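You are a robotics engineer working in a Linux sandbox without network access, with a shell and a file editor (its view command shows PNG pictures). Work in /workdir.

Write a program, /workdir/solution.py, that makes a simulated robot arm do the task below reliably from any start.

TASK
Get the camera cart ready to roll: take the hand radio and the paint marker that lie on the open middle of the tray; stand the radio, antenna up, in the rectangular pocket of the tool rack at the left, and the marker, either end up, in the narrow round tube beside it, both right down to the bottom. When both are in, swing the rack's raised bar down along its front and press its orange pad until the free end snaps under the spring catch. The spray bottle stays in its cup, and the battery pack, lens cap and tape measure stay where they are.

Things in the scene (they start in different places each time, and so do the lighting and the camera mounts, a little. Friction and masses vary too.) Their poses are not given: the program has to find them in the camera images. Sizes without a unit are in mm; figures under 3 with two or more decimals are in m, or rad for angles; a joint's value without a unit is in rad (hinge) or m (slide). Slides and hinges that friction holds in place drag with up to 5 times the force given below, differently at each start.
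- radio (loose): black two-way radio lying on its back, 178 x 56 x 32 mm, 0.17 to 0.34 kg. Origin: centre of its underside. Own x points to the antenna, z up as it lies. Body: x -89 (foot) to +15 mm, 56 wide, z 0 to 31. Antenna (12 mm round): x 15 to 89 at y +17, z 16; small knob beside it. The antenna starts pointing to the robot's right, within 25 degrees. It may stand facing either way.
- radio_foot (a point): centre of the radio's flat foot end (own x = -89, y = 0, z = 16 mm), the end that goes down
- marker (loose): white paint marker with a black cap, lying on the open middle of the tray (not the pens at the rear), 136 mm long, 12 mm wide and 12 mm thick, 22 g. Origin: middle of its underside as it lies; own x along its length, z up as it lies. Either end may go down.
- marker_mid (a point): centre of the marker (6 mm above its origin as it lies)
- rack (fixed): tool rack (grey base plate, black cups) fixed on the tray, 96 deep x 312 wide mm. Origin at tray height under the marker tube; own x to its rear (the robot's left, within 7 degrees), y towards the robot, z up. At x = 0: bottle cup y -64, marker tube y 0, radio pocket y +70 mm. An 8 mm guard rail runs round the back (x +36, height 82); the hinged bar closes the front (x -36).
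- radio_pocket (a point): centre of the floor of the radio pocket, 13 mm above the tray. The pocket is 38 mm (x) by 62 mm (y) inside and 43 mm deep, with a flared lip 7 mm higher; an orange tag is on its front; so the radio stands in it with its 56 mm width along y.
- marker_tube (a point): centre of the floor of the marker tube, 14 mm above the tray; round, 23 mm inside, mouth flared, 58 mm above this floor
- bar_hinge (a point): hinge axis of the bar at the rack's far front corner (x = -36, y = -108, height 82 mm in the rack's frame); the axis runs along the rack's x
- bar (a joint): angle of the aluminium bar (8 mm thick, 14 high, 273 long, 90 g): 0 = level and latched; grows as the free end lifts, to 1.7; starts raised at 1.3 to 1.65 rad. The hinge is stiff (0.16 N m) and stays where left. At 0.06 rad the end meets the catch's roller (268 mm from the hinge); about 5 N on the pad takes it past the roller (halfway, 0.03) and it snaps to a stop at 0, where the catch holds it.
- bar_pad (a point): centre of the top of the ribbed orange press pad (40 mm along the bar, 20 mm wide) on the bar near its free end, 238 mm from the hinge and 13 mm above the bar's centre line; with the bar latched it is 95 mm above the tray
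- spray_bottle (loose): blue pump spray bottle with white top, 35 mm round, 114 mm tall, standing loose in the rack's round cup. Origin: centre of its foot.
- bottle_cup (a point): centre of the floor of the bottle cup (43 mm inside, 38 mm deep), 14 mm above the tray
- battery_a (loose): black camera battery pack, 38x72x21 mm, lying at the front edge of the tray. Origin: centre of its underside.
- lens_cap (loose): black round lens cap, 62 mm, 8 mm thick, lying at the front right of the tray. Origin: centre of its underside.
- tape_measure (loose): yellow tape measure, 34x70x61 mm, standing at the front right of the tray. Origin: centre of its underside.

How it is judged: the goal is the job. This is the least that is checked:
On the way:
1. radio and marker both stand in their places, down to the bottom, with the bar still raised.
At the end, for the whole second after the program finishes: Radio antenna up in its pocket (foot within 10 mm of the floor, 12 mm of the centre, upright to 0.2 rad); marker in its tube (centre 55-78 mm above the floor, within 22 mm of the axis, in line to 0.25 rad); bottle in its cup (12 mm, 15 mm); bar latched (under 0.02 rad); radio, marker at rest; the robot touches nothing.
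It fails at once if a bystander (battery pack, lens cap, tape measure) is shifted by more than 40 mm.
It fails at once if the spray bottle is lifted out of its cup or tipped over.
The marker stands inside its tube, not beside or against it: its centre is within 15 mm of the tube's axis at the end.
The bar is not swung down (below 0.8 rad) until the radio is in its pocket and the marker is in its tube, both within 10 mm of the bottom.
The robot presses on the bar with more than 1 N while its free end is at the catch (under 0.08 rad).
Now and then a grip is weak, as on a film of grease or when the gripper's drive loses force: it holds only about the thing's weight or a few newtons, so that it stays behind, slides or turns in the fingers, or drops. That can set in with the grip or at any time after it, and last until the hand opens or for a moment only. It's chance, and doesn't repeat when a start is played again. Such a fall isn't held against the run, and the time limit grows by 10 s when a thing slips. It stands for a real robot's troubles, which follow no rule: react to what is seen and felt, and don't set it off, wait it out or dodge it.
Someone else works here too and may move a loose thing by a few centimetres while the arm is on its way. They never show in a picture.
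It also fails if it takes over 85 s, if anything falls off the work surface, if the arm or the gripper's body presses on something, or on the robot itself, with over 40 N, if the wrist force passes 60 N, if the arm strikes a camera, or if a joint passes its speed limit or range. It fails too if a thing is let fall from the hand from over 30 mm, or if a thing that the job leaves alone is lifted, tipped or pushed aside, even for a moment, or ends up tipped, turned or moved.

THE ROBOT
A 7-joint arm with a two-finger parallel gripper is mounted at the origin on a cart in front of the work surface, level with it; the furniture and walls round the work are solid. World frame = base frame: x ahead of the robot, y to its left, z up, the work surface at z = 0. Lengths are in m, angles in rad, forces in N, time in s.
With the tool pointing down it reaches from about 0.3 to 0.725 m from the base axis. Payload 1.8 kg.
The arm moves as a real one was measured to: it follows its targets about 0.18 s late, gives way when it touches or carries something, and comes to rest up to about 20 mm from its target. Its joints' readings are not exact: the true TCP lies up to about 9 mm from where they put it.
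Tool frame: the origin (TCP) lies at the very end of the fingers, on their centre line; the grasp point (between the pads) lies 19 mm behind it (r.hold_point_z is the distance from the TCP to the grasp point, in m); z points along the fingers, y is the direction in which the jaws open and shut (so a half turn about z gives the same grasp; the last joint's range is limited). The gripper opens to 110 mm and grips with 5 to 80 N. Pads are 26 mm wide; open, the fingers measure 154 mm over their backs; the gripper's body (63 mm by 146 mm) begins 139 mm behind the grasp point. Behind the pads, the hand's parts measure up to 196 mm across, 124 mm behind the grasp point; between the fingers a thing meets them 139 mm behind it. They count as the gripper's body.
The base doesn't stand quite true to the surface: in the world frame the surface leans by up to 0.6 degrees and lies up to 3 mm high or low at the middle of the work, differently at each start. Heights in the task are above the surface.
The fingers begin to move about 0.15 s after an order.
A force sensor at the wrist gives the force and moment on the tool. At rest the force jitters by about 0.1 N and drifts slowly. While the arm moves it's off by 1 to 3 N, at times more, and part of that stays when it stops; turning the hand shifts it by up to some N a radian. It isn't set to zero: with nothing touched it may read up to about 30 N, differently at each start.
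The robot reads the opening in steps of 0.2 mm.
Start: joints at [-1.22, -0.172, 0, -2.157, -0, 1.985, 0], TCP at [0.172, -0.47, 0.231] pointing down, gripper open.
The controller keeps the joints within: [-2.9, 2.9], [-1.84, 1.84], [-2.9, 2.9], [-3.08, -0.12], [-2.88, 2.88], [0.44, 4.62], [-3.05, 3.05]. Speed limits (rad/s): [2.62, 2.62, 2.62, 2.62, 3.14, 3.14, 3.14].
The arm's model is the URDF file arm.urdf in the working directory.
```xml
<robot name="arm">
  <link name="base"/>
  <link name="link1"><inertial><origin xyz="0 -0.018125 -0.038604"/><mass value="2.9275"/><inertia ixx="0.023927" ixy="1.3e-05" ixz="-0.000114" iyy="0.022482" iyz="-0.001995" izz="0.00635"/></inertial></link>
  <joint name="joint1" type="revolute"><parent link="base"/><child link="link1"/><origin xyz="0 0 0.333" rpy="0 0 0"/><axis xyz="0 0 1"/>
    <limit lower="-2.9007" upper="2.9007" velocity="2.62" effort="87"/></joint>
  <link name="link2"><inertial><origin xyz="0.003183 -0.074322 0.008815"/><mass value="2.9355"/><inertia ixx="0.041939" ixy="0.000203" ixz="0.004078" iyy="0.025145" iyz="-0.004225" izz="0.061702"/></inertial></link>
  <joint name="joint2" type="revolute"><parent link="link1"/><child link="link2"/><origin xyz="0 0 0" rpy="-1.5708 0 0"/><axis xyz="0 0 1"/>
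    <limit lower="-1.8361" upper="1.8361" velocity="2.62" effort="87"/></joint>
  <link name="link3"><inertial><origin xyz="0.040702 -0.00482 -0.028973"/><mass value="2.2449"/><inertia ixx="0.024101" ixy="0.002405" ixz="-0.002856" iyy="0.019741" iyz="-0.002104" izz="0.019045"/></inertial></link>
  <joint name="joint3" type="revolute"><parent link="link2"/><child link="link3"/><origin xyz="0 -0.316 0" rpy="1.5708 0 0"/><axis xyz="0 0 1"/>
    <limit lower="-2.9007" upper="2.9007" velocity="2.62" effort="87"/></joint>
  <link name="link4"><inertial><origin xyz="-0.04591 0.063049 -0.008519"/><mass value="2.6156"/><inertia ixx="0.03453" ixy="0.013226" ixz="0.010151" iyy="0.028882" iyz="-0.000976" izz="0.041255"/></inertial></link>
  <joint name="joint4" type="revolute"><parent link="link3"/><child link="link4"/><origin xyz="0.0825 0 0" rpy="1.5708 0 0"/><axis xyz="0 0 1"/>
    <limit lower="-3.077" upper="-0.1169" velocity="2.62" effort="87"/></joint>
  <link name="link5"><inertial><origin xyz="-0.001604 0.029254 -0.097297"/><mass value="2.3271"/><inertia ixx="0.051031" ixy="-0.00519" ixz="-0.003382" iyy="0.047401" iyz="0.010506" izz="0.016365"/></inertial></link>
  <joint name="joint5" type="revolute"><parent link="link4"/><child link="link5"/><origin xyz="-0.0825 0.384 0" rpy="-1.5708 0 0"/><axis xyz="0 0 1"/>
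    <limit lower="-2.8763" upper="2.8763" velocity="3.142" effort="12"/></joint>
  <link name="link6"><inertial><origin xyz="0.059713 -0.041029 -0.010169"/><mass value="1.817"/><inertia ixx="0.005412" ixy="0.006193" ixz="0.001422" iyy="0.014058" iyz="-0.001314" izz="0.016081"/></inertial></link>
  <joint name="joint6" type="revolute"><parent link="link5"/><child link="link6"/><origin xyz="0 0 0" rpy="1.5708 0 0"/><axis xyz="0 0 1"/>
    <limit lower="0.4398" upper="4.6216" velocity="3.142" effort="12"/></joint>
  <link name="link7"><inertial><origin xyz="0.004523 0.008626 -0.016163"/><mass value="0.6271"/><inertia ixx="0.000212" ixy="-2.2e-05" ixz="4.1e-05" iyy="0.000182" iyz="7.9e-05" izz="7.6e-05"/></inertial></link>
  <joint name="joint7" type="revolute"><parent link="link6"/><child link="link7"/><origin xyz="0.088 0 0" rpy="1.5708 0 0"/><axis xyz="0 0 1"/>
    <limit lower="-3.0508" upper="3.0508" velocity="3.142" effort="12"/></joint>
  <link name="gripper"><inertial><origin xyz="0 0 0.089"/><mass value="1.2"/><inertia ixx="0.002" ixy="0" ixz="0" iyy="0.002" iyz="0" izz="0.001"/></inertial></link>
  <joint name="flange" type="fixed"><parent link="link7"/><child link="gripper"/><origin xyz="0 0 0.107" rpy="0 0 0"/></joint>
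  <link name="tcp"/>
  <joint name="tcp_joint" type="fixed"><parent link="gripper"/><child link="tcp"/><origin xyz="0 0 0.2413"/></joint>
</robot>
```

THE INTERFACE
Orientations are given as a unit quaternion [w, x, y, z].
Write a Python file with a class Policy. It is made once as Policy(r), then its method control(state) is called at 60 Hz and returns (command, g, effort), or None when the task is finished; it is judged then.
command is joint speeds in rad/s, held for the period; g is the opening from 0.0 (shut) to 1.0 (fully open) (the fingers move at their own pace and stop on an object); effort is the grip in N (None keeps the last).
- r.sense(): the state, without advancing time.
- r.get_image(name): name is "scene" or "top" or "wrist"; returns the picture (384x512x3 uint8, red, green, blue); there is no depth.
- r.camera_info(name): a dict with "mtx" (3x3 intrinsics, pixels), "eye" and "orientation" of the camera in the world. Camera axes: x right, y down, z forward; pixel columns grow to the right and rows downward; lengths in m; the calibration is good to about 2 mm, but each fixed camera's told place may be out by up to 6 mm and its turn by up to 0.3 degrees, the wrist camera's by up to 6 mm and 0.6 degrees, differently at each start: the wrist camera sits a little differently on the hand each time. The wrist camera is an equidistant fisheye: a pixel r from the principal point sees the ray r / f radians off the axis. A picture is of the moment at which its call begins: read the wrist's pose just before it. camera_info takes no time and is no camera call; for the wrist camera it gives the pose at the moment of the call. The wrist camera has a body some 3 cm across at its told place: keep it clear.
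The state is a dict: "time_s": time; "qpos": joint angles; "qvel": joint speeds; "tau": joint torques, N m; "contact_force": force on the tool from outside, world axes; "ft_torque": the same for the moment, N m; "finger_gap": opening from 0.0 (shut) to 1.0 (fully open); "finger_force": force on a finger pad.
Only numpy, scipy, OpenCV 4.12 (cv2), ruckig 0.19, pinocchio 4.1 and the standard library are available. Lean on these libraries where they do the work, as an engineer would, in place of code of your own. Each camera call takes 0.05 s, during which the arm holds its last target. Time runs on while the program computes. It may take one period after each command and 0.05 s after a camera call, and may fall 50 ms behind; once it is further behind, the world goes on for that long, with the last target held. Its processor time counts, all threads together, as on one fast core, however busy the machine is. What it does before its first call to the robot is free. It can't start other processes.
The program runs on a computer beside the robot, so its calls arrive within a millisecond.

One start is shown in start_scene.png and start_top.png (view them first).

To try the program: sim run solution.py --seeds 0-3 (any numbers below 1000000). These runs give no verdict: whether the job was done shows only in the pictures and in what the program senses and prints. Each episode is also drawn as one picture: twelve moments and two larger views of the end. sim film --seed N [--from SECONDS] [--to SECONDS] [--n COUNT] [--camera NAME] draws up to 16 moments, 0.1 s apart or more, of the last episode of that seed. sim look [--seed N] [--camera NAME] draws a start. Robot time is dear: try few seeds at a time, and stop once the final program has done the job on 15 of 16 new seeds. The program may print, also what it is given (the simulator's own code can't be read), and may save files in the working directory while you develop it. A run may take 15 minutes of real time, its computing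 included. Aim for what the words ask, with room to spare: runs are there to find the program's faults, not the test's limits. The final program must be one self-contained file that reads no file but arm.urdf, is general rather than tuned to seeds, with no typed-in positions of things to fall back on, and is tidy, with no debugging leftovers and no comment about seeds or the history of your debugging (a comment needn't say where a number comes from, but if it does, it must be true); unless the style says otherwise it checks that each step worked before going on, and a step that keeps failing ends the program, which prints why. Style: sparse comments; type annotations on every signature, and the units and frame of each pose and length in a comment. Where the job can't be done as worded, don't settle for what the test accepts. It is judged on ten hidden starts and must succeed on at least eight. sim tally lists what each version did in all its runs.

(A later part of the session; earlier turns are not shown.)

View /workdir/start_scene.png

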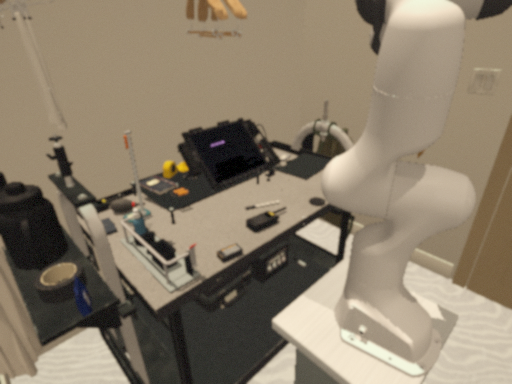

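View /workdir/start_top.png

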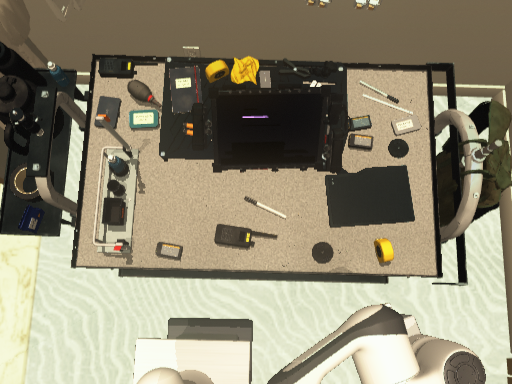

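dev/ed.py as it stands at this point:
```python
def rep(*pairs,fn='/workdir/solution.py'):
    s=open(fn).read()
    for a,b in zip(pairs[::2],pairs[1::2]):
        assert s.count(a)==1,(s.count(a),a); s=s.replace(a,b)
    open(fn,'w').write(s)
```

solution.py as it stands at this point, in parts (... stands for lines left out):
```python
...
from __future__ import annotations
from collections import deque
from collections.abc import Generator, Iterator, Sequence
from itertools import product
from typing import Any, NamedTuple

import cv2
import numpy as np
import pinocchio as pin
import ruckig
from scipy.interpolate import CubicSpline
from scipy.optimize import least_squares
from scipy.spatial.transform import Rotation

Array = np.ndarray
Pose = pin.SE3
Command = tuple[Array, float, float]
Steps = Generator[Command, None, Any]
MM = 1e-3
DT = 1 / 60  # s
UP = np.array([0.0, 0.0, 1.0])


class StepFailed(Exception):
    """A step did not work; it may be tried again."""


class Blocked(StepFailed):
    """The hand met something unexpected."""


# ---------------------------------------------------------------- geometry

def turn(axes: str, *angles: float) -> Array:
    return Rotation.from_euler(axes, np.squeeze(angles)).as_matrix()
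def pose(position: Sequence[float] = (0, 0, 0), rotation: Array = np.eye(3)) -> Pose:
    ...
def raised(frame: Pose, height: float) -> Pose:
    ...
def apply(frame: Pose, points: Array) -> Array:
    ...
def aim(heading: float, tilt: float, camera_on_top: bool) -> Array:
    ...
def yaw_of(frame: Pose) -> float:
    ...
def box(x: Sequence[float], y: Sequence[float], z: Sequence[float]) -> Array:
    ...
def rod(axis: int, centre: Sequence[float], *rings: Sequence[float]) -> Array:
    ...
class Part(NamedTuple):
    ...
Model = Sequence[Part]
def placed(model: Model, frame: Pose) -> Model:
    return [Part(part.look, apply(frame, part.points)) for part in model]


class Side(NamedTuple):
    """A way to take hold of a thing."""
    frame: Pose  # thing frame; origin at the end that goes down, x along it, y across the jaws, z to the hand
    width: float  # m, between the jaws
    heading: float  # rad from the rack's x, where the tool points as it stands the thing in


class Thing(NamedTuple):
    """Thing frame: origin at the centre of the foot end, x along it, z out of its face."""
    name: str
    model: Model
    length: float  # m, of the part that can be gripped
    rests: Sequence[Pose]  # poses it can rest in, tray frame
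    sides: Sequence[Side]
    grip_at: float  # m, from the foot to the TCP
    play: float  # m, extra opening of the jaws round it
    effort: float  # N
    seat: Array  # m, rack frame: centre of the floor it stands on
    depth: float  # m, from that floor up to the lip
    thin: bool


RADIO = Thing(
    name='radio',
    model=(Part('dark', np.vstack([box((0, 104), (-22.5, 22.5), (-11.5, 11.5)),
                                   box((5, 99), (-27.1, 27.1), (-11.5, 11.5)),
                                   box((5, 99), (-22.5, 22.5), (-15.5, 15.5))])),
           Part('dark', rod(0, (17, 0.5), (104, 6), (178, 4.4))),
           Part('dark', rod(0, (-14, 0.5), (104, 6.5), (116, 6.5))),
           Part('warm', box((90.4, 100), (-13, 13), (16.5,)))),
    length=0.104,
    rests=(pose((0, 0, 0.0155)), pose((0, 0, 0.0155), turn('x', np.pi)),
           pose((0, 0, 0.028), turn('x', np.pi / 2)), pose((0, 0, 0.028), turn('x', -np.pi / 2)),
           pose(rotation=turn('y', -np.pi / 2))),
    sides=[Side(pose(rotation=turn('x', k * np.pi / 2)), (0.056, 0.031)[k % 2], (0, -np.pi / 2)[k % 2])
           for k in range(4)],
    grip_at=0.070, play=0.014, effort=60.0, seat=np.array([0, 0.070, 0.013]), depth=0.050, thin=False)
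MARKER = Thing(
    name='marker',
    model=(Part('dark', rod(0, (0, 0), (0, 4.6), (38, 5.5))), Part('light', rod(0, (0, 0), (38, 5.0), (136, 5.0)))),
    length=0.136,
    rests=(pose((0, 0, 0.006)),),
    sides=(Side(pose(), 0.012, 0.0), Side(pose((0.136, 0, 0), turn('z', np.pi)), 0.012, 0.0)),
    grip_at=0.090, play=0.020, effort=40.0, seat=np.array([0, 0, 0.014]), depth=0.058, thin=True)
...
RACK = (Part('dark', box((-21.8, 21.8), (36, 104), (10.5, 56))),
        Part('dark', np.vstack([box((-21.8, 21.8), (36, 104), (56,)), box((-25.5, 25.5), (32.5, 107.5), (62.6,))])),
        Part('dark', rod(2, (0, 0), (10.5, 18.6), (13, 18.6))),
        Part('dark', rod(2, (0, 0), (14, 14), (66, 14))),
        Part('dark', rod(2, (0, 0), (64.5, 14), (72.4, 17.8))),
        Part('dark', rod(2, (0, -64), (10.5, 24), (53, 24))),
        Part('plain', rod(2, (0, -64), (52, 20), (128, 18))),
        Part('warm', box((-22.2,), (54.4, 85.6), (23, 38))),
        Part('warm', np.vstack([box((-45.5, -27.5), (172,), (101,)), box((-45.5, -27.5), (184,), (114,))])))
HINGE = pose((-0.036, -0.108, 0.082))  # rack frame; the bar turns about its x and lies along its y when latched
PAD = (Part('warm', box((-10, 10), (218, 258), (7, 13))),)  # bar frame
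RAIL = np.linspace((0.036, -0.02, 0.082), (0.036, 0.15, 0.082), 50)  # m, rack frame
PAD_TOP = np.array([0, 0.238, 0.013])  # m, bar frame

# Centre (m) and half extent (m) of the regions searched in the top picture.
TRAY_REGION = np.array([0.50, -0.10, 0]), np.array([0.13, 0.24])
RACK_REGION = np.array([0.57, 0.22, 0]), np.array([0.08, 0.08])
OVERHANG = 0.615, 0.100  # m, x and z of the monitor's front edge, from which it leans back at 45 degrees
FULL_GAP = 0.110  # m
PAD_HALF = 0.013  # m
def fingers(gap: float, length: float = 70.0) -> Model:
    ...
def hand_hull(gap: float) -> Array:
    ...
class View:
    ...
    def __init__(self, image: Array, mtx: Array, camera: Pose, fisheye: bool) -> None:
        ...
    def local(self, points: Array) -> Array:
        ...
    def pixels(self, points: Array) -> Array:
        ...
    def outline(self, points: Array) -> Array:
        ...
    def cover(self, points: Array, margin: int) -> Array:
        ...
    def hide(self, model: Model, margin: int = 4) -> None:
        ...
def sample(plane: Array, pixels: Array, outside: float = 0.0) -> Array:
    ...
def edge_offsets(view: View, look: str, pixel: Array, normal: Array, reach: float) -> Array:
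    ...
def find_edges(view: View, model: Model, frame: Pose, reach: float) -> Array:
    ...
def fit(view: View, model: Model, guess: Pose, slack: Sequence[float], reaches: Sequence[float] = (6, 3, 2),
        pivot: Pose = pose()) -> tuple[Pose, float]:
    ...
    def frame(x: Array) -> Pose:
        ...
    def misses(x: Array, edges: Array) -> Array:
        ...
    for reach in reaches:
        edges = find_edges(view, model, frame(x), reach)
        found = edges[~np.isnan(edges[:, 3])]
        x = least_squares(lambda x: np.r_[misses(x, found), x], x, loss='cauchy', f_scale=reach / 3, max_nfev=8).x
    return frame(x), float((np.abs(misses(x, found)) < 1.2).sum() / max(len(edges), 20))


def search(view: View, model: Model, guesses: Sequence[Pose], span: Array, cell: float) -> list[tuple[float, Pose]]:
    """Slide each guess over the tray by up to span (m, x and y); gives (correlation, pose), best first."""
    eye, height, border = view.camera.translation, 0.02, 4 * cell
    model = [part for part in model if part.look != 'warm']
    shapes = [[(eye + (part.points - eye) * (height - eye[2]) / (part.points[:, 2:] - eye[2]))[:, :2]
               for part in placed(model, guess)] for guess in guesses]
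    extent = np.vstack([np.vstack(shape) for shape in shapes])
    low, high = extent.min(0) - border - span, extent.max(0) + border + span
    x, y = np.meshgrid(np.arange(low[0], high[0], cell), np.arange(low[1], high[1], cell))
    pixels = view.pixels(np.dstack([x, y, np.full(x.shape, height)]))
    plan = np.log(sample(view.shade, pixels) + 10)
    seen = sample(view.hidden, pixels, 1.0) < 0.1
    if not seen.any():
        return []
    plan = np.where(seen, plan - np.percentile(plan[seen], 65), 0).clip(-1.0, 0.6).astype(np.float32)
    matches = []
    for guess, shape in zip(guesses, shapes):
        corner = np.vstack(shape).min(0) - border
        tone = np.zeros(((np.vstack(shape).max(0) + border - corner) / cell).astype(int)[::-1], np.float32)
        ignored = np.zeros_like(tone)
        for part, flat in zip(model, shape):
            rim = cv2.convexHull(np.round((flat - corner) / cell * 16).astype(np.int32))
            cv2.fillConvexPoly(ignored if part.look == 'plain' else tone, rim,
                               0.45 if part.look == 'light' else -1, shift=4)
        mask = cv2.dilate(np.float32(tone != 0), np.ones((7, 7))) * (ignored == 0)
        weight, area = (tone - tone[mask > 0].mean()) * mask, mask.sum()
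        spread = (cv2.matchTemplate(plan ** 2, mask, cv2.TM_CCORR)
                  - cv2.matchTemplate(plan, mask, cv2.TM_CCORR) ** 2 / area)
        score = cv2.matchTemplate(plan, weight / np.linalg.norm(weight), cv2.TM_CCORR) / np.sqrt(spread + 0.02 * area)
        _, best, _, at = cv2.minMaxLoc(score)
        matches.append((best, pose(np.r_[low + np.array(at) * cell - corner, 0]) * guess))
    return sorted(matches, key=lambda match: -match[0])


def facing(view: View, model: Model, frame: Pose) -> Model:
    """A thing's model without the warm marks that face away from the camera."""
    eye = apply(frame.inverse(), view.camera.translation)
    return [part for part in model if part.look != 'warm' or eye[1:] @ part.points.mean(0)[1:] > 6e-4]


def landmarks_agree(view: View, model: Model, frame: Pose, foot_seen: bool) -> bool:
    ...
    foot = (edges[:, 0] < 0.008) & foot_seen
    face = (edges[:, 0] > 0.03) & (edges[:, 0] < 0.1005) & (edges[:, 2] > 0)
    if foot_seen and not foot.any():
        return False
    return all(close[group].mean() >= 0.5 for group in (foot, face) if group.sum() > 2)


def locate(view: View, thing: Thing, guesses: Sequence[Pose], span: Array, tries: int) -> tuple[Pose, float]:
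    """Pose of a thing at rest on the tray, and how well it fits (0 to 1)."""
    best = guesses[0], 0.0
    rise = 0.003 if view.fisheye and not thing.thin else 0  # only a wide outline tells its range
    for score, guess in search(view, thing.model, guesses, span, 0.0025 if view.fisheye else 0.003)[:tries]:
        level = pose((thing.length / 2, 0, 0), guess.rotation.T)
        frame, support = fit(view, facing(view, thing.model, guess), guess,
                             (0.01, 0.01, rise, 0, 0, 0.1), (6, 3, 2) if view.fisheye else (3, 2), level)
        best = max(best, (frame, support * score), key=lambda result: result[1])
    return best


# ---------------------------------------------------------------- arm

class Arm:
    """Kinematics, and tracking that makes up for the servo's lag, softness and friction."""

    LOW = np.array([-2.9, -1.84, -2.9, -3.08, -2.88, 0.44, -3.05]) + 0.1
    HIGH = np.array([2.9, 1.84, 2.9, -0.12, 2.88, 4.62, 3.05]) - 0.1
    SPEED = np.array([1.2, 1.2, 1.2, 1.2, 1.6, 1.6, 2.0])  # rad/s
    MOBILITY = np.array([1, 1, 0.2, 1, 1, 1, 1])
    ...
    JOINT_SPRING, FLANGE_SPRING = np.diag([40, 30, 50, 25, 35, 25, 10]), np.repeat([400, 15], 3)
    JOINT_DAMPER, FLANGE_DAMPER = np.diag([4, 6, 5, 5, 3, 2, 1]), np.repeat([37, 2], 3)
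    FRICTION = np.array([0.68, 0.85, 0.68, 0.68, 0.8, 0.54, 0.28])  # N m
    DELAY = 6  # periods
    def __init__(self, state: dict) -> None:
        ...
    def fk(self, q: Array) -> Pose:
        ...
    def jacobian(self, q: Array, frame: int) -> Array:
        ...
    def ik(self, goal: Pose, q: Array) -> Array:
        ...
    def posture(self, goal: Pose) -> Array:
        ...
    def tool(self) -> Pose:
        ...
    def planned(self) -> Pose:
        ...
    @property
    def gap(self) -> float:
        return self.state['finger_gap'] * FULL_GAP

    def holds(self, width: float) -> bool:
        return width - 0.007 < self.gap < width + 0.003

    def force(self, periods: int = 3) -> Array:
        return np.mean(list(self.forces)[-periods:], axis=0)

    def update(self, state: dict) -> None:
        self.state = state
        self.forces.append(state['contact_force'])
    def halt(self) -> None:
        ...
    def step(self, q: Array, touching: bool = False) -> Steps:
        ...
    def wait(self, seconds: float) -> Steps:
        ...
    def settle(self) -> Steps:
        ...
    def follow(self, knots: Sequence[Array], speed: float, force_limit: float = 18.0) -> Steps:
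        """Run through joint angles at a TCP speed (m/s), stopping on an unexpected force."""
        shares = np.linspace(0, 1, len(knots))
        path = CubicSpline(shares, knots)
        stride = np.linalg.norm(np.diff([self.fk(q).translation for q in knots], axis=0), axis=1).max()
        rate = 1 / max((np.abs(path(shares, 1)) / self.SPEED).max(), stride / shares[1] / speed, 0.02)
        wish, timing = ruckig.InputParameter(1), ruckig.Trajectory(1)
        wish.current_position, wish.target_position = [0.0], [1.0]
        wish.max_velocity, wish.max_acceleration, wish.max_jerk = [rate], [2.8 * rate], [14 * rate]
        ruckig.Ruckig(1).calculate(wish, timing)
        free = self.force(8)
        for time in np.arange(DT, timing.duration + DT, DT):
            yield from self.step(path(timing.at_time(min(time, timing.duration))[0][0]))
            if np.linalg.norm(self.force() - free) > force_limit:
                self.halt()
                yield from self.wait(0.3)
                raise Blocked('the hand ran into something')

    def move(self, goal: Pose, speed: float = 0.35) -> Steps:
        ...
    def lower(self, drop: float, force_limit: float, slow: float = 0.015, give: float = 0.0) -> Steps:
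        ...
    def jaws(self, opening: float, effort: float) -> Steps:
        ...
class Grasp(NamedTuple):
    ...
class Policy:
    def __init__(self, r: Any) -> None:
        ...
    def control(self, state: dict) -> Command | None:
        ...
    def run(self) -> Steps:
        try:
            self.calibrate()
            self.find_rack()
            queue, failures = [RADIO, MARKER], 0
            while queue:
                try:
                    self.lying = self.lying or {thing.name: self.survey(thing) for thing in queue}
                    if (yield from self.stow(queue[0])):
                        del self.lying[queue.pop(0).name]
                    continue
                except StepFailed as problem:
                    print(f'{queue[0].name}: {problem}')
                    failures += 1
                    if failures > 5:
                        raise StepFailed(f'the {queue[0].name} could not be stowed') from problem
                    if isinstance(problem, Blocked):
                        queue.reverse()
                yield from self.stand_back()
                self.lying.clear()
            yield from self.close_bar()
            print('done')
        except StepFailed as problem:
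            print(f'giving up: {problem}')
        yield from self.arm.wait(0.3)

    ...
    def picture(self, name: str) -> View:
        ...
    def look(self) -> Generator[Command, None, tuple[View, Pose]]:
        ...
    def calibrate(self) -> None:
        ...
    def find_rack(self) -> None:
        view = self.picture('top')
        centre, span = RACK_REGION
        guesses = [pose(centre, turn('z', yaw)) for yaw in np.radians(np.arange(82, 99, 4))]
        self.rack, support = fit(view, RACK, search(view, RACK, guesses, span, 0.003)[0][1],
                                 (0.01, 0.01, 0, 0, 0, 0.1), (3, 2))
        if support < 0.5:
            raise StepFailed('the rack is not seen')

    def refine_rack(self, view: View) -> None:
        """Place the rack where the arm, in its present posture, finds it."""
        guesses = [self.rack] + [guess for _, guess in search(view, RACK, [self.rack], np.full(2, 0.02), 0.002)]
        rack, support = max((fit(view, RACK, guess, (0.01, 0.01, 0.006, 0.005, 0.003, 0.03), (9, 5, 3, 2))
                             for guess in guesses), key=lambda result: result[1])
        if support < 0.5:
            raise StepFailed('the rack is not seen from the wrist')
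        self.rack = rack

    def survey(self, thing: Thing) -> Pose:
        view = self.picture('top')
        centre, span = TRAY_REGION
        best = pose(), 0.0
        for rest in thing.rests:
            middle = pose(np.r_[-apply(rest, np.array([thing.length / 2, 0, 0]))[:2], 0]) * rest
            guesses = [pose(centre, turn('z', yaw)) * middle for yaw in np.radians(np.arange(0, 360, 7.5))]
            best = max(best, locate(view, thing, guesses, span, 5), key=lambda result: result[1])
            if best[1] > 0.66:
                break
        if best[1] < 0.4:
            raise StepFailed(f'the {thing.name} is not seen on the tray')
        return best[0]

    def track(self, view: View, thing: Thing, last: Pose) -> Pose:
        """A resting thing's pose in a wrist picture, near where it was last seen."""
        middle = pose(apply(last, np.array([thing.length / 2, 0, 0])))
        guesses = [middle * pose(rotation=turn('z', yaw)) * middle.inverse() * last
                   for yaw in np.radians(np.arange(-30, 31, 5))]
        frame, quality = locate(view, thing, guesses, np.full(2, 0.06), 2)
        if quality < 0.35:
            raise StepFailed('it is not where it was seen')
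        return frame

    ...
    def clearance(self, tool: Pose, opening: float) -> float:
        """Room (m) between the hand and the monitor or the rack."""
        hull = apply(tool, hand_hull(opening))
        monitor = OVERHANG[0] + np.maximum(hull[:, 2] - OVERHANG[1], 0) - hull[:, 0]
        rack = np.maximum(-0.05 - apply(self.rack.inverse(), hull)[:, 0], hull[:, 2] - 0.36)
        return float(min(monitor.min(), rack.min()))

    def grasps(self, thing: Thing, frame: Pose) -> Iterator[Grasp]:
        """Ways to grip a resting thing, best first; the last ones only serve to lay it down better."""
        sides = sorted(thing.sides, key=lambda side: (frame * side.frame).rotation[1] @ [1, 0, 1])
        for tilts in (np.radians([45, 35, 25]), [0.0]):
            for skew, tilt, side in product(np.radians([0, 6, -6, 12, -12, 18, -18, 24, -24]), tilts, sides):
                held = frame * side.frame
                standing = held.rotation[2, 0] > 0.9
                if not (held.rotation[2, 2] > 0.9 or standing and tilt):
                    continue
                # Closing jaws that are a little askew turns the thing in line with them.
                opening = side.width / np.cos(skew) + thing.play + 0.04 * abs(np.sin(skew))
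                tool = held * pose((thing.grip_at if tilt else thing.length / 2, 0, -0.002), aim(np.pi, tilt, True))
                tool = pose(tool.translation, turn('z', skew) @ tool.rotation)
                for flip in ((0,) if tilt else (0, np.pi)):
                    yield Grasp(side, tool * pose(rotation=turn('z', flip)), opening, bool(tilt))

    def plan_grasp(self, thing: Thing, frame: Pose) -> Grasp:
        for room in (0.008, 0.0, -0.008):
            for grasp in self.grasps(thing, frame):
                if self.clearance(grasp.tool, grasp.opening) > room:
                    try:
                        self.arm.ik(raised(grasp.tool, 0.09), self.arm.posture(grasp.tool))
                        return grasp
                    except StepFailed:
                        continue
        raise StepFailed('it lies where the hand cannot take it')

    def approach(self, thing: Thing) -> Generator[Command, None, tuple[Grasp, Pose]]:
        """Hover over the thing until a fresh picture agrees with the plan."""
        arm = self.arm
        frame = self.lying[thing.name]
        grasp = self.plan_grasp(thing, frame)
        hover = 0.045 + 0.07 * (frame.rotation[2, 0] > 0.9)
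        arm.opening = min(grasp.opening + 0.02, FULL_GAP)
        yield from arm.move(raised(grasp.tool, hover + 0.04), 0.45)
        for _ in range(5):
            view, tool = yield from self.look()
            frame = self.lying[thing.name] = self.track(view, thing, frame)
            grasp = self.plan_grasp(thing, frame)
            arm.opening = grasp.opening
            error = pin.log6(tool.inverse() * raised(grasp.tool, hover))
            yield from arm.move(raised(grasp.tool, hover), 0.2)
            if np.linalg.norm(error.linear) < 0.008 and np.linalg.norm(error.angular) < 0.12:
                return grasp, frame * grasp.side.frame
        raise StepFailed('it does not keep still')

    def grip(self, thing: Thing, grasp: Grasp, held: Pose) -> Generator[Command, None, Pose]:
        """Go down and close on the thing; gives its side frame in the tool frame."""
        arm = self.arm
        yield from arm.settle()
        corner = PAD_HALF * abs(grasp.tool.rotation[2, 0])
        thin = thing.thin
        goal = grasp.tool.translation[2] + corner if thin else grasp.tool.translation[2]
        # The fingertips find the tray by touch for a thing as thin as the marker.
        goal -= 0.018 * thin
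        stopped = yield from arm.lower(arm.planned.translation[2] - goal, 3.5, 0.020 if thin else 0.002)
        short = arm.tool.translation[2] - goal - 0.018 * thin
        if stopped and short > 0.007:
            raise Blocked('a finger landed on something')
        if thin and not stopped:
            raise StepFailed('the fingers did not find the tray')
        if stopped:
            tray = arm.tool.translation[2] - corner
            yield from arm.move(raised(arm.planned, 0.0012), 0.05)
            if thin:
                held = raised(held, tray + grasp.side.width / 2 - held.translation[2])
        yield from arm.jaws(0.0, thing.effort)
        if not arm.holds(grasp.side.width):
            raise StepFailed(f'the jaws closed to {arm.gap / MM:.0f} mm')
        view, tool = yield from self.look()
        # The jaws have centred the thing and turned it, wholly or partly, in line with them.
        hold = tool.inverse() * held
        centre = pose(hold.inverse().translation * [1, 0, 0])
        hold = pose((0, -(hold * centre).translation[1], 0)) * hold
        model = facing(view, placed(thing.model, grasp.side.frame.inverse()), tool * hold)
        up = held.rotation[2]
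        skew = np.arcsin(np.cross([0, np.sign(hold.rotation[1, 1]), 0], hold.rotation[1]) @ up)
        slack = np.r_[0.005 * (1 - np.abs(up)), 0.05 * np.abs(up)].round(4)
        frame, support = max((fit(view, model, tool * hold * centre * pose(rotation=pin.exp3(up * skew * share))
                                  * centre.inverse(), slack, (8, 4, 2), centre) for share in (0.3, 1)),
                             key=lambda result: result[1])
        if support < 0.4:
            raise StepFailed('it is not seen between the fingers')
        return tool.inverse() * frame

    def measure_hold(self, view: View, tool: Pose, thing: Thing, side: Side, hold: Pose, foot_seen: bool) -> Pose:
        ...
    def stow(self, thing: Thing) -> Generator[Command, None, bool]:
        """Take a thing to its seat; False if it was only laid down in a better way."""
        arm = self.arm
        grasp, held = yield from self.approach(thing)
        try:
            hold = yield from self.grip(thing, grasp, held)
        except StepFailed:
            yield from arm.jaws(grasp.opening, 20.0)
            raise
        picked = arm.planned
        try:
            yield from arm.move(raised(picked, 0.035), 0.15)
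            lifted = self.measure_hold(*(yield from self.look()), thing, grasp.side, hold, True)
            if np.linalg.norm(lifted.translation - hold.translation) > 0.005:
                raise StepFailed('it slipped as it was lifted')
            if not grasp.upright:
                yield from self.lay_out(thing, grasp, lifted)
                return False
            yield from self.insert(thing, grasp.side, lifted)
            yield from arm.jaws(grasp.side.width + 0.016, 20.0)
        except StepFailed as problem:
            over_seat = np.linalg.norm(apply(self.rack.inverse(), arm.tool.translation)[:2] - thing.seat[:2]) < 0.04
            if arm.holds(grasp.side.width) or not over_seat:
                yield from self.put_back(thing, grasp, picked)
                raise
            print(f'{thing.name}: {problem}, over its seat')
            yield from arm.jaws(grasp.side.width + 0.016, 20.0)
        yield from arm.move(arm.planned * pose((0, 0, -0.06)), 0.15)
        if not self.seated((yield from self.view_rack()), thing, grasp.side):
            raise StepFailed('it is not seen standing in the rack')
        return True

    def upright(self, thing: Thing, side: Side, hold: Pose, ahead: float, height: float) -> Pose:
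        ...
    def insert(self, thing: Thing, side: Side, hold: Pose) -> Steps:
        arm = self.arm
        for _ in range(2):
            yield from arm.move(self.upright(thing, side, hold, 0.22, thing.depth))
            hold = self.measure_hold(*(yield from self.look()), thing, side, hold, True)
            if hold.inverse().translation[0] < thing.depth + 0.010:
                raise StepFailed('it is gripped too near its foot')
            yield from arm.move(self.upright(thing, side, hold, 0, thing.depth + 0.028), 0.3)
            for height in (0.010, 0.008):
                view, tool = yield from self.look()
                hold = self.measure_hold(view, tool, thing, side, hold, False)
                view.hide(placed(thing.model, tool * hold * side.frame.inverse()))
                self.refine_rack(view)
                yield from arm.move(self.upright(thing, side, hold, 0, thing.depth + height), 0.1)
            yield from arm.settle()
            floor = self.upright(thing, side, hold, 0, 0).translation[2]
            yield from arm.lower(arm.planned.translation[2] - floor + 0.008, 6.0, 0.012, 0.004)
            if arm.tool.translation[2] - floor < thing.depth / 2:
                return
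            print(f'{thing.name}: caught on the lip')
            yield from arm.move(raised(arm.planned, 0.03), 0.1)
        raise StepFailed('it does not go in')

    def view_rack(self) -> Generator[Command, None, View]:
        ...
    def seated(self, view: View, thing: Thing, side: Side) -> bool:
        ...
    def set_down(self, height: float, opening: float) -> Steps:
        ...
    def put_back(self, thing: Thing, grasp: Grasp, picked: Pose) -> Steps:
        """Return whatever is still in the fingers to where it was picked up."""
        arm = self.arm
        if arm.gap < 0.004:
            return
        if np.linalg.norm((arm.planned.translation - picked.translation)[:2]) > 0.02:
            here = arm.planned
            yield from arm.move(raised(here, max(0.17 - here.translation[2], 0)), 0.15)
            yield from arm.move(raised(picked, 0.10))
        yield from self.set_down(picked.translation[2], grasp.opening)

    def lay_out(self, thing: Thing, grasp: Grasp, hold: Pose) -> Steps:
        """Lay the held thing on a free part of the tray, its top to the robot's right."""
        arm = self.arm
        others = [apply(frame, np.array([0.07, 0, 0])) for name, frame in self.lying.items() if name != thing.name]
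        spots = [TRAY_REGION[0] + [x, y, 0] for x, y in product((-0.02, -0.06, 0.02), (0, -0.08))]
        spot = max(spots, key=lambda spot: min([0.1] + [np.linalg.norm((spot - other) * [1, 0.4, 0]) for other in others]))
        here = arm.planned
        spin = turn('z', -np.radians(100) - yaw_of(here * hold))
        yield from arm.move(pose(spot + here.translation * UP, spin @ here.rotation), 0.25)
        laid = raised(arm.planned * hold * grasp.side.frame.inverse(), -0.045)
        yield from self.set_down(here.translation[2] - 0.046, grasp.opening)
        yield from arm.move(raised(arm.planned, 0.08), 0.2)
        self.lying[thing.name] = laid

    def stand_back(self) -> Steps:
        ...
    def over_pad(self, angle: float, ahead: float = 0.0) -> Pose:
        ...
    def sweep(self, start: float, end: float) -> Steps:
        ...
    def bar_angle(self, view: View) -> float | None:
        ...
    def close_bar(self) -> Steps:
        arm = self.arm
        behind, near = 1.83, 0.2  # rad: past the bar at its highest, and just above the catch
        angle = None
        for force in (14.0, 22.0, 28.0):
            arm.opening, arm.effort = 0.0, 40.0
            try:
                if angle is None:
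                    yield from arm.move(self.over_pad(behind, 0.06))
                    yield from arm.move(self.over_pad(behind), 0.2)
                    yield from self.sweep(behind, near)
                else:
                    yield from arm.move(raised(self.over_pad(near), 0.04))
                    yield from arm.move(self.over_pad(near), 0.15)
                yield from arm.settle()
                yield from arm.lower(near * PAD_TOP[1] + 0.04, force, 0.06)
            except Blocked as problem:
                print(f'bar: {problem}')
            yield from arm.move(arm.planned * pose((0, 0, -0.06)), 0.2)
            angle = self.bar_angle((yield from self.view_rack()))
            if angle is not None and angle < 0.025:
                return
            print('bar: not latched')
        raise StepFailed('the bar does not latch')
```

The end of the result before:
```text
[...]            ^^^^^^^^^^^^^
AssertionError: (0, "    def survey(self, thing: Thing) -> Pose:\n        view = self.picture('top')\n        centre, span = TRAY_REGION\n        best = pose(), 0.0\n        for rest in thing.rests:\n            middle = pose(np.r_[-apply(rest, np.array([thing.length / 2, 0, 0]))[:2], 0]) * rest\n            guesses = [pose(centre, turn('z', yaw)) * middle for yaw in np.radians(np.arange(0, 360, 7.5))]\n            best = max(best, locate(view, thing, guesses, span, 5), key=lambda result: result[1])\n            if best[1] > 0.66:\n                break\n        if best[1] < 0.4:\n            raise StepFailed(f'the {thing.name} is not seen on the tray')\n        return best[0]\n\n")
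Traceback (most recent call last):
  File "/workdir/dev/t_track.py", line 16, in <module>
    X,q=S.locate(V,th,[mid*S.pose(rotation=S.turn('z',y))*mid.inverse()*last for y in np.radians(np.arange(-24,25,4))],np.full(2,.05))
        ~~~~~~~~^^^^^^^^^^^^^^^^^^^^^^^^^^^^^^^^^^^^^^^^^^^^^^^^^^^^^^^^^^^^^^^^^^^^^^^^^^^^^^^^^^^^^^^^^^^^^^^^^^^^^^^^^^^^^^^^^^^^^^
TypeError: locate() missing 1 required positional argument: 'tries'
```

```bash
cd /workdir; cat > /tmp/e1.py <<'E'
import sys; sys.path.insert(0,'dev')
from ed import rep
s=open('solution.py').read()
def between(a,b): return s[s.index(a):s.index(b)]
rep("from scipy.optimize","from scipy.ndimage import distance_transform_edt\nfrom scipy.optimize",
"box((-10, 10), (218, 258), (7, 13))","box((-9, 10), (219, 257), (10, 13))",
"""span: Array, cell: float) -> list[tuple[float, Pose]]:
    \"\"\"Slide each guess over the tray by up to span (m, x and y); gives (correlation, pose), best first.\"\"\"
    eye, height, border = view.camera.translation, 0.02, 4 * cell
""","""span: Array,
           thin: bool = False) -> list[tuple[float, Pose]]:
    \"\"\"Slide each guess over the tray by up to span (m, x and y); gives distinct (correlation, pose), best first.\"\"\"
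    cell = 0.002 if view.fisheye else 0.003
    eye, height, border = view.camera.translation, 0.02, 4 * cell
""",
"""    plan = np.where(seen, plan - np.percentile(plan[seen], 65), 0).clip(-1.0, 0.6).astype(np.float32)
""","""    if thin:  # a local median follows the shadows but not the thing
        filled = plan[tuple(distance_transform_edt(~seen, return_distances=False, return_indices=True))]
        ground = cv2.medianBlur((filled * 45).astype(np.uint8), int(0.02 / cell) * 2 + 1) / 45
    else:
        ground = np.percentile(plan[seen], 65)
    plan = np.where(seen, plan - ground, 0).clip(-1.0, 0.6).astype(np.float32)
""",
between("        _, best, _, at = cv2.minMaxLoc","def facing("),"""        for _ in range(2):
            _, best, _, at = cv2.minMaxLoc(score)
            matches.append((best, pose(np.r_[low + np.array(at) * cell - corner, 0]) * guess))
            cv2.circle(score, at, int(0.03 / cell), -1, cv2.FILLED)
    distinct = []
    for match in sorted(matches, key=lambda match: -match[0]):
        steps = (pin.log6(kept.inverse() * match[1]) for _, kept in distinct)
        if len(distinct) < 6 and all(np.linalg.norm(s.linear) > 0.025 or np.linalg.norm(s.angular) > 0.3 for s in steps):
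            distinct.append(match)
    return distinct


""",
between("def locate(","# ---------------------------------------------------------------- arm"),'''def locate(view: View, thing: Thing, guesses: Sequence[Pose], span: Array) -> tuple[Pose, float]:
    """Pose of a thing at rest on the tray, and how well it fits (0 to 1)."""
    best = guesses[0], 0.0
    rise = 0.003 if view.fisheye and not thing.thin else 0  # only a wide outline tells its range
    for score, guess in search(view, thing.model, guesses, span, thing.thin):
        if score < best[1]:
            break
        level = pose((thing.length / 2, 0, 0), guess.rotation.T)
        frame, support = fit(view, facing(view, thing.model, guess), guess, (0.01, 0.01, rise, 0, 0, 0.1),
                             (6, 3, 2) if view.fisheye else (3, 2), level)
        best = max(best, (frame, support * score), key=lambda result: result[1])
    return best


''',
"guesses, span, 0.003)[0][1]","guesses, span)[0][1]","np.full(2, 0.02), 0.002)]","np.full(2, 0.02))[:1]]","np.full(2, 0.06), 2)","np.full(2, 0.05))",
"np.radians(np.arange(-30, 31, 5))","np.radians(np.arange(-24, 25, 4))",
"            raise StepFailed('it is not where it was seen')","            del self.lying[thing.name]\n            raise StepFailed('it is not where it was seen')",
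"    sides=(Side(pose(), 0.012, 0.0), Side(pose((0.136, 0, 0), turn('z', np.pi)), 0.012, 0.0)),\n","    sides=(Side(pose(), 0.012, 0.0),),  # cap down: the white end does not show against the tray\n",
"effort=40.0, seat","effort=25.0, seat",
"width - 0.007 < self.gap < width + 0.003","width - 0.009 < self.gap < width + 0.003",
"    def force(self, periods","    def grips_weakly(self) -> bool:\n        return self.state['finger_force'] < 0.5 * self.effort\n\n    def force(self, periods",
between("            queue, failures = [RADIO","            yield from self.close_bar()"),'''            self.survey([RADIO, MARKER])
            queue, failures = [RADIO, MARKER], 0
            while queue:
                thing = queue[0]
                try:
                    if thing.name not in self.lying:
                        yield from self.stand_back()
                        self.survey(queue)
                    if (yield from self.stow(thing)):
                        queue.pop(0)
                except StepFailed as problem:
                    print(f'{thing.name}: {problem}')
                    failures += 1
                    if failures > 5:
                        raise StepFailed(f'the {thing.name} could not be stowed') from problem
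                    if isinstance(problem, InTheWay):
                        queue.reverse()
''',
'''class Blocked(StepFailed):
    """The hand met something unexpected."""''','''class InTheWay(StepFailed):
    """The step was hindered by something that may be the other thing to stow."""''',
"raise Blocked('the hand ran","raise StepFailed('the hand ran","raise Blocked('a finger","raise InTheWay('a finger","except Blocked as","except StepFailed as",
between("    def survey(","    def track("),'''    def survey(self, things: Sequence[Thing]) -> None:
        """Look for things on the tray from above, in every way they can rest."""
        view = self.picture('top')
        centre, span = TRAY_REGION
        self.lying = {}
        for thing in things:
            best = 0.4
            for rest in thing.rests:
                middle = pose(np.r_[-apply(rest, np.array([thing.length / 2, 0, 0]))[:2], 0]) * rest
                guesses = [pose(centre, turn('z', yaw)) * middle for yaw in np.radians(np.arange(0, 360, 7.5))]
                frame, quality = locate(view, thing, guesses, span)
                if quality > best:
                    best, self.lying[thing.name] = quality, frame
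                if best > 0.7:
                    break

''',
between("    def grasps(","    def grip("),'''    def grasps(self, thing: Thing, frame: Pose) -> Iterator[Grasp]:
        """Ways to grip a resting thing, best first; the last ones only serve to lay it down better."""
        standing = frame.rotation[2, 0] > 0.9
        sides = [side for side in thing.sides if standing or (frame * side.frame).rotation[2, 2] > 0.9]
        skews = (0, 6, -6, 12, -12, 18, -18, 24, -24)
        angles = sorted(product(skews, (45, 35, 25)), key=lambda angle: abs(angle[0]) - 0.5 * angle[1])
        angles += [] if standing else [(skew, 0) for skew in skews]
        for (skew, tilt), side in product(np.radians(angles), sides):
            # Closing jaws that are a little askew turns the thing in line with them.
            opening = side.width / np.cos(skew) + thing.play + 0.04 * abs(np.sin(skew))
            tool = frame * side.frame * pose((thing.grip_at if tilt else thing.length / 2, 0, -0.002),
                                             aim(np.pi, tilt, True))
            tool = pose(tool.translation, turn('z', skew) @ tool.rotation)
            if not tilt:
                for flip in sorted((0, np.pi), key=lambda flip: -np.cos(yaw_of(tool) + flip - 0.5)):
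                    yield Grasp(side, tool * pose(rotation=turn('z', flip)), opening, False)
            elif tool.rotation[1, 2] > -0.15:  # keeps the wrist away from the raised bar
                yield Grasp(side, tool, opening, True)

    def plan_grasp(self, thing: Thing, frame: Pose) -> Grasp:
        for room in (0.008, 0.0, -0.008):
            for grasp in self.grasps(thing, frame):
                wrist = apply(grasp.tool, -0.35 * UP)
                if self.clearance(grasp.tool, grasp.opening) > room and np.hypot(*wrist[:2]) > 0.3:
                    try:
                        self.arm.ik(raised(grasp.tool, 0.09), self.arm.posture(grasp.tool))
                        return grasp
                    except StepFailed:
                        continue
        raise StepFailed('it lies where the hand cannot take it')

    def approach(self, thing: Thing) -> Generator[Command, None, tuple[Grasp, Pose]]:
        """Hover over the thing until a fresh picture agrees with the plan; gives its side frame too."""
        arm = self.arm
        if thing.name not in self.lying:
            raise InTheWay('it is not seen on the tray')
        frame = self.lying[thing.name]
        grasp = self.plan_grasp(thing, frame)
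        hover = 0.12 if frame.rotation[2, 0] > 0.9 else 0.03 + grasp.tool.translation[2]
        goal = raised(grasp.tool, hover + 0.045)
        rise = goal.translation[2] - arm.planned.translation[2]
        if rise > 0.01:
            yield from arm.move(raised(arm.planned, rise))
        arm.opening = min(grasp.opening + 0.02, FULL_GAP)
        yield from arm.move(goal, 0.45)
        for _ in range(5):
            view, tool = yield from self.look()
            frame = self.lying[thing.name] = self.track(view, thing, frame)
            grasp = self.plan_grasp(thing, frame)
            arm.opening = grasp.opening
            error = pin.log6(tool.inverse() * raised(grasp.tool, hover))
            yield from arm.move(raised(grasp.tool, hover), 0.2)
            if np.linalg.norm(error.linear) < 0.008 and np.linalg.norm(error.angular) < 0.12:
                return grasp, frame * grasp.side.frame
        raise StepFailed('it does not keep still')

''',
"        view, tool = yield from self.look()\n        # The jaws","        if not grasp.upright:\n            return arm.tool.inverse() * held\n        view, tool = yield from self.look()\n        # The jaws",
"            hold = yield from self.grip(thing, grasp, held)\n","            hold = yield from self.grip(thing, grasp, held)\n            if arm.grips_weakly():\n                raise StepFailed('the grip is weak')\n",
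between("            lifted = self.measure_hold","            yield from arm.jaws(grasp.side.width + 0.016, 20.0)\n        except"),'''            if not grasp.upright:
                yield from self.lay_out(thing, grasp, hold)
                return False
            lifted = self.measure_hold(*(yield from self.look()), thing, grasp.side, hold, True)
            if arm.grips_weakly() or np.linalg.norm(lifted.translation - hold.translation) > 0.004:
                raise StepFailed('the grip gave way as it was lifted')
            del self.lying[thing.name]
            yield from self.insert(thing, grasp.side, lifted)
''',
"        here = arm.planned\n        spin","        if not arm.holds(grasp.side.width):\n            raise StepFailed('it slipped out of the fingers')\n        here = arm.planned\n        spin",
"hold * grasp.side.frame.inverse(), -0.045)","hold * grasp.side.frame.inverse(), -0.035)",
"here.translation[2] - 0.046, grasp.opening)\n        yield from arm.move(raised(arm.planned, 0.08), 0.2)\n","here.translation[2] - 0.036, grasp.opening)\n",
"        if arm.gap < 0.004:\n            return","        if arm.gap < 0.002:\n            return",
)
E
python3 /tmp/e1.py && python3 dev/t_track.py | sed 's/np.float64//g'
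```

```text
r_0.263.pkl r4:0.75/15 r5:0.69/15 m12:0.68/6 m13:0.64/6 m17:0.63/7 m18:0.67/6 0.1
r_0.512.pkl r4:0.72/20 r5:0.73/19 m12:0.66/11 m13:0.63/11 0.11
r_1.978.pkl r4:0.66/14 r5:0.70/14 m12:0.56/17 m13:0.63/16 0.1
r_10.313.pkl r4:0.68/10 r5:0.68/10 m12:0.71/14 m13:0.69/14 0.1
r_15.493.pkl r4:0.72/8 r5:0.72/8 m12:0.68/9 m13:0.66/9 0.09
r_3.039.pkl r4:0.71/4 r5:0.68/4 m12:0.71/9 m14:0.72/10 m16:0.71/10 m17:0.05/71 m19:0.69/9 m21:0.71/10 m23:0.71/10 0.08
r_3.690.pkl r4:0.72/6 r5:0.72/5 m12:0.75/8 m13:0.68/8 m17:0.77/8 m18:0.68/8 0.07
r_4.420.pkl r4:0.70/8 r5:0.70/7 m12:0.75/12 m13:0.64/12 m18:0.71/12 m19:0.63/12 m24:0.78/11 m25:0.68/10 0.1
r_6.228.pkl r4:0.71/24 r5:0.68/25 m12:0.72/6 m13:0.67/6 0.09
r_6.854.pkl r4:0.73/6 r5:0.72/5 m12:0.74/7 m13:0.69/5 0.06
r_6.877.pkl r4:0.62/30 r5:0.70/30 m12:0.60/11 m13:0.58/12 m15:0.62/12 m16:0.61/12 m18:0.65/12 m19:0.57/12 m21:0.61/12 m22:0.59/12 m24:0.61/12 m25:0.58/12 m27:0.61/11 m28:0.59/12 0.08
r_6.912.pkl r4:0.72/3 r5:0.74/2 m12:0.69/6 m13:0.64/4 0.06
[0.87, 0.75] [-98, -85]; [0.89, 0.69] [-113, -110]; [0.87, 0.71] [-97, -100]; [0.79, 0.7] [-109, -95]; [0.85, 0.7] [-100, -103]; [0.88, 0.69] [-107, -89]; [0.84, 0.68] [-88, -91]; [0.88, 0.71] [-105, -97]; [0.78, 0.73] [-111, -90]; [0.89, 0.68] [-106, -102]; [0.84, 0.68] [-103, -86]; [0.82, 0.63] [-98, -89]; [0.86, 0.7] [-98, -101]; [0.86, 0.66] [-90, -102]; [0.86, 0.7] [-110, -99]; [0.82, 0.72] [-93, -83]; [0.79, 0.67] [-96, -114]; [0.85, 0.69] [-89, -87]; [0.84, 0.72] [-92, -114]; [0.85, 0.67] [-105, -90]; [0.81, 0.72] [-100, -95]; [0.79, 0.65] [-93, -93]; [0.88, 0.75] [-111, -90]; [0.82, 0.71] [-103, -103]; [0.75, 0.68] [-101, -96]; [0.75, 0.55] [-86, -96];
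```

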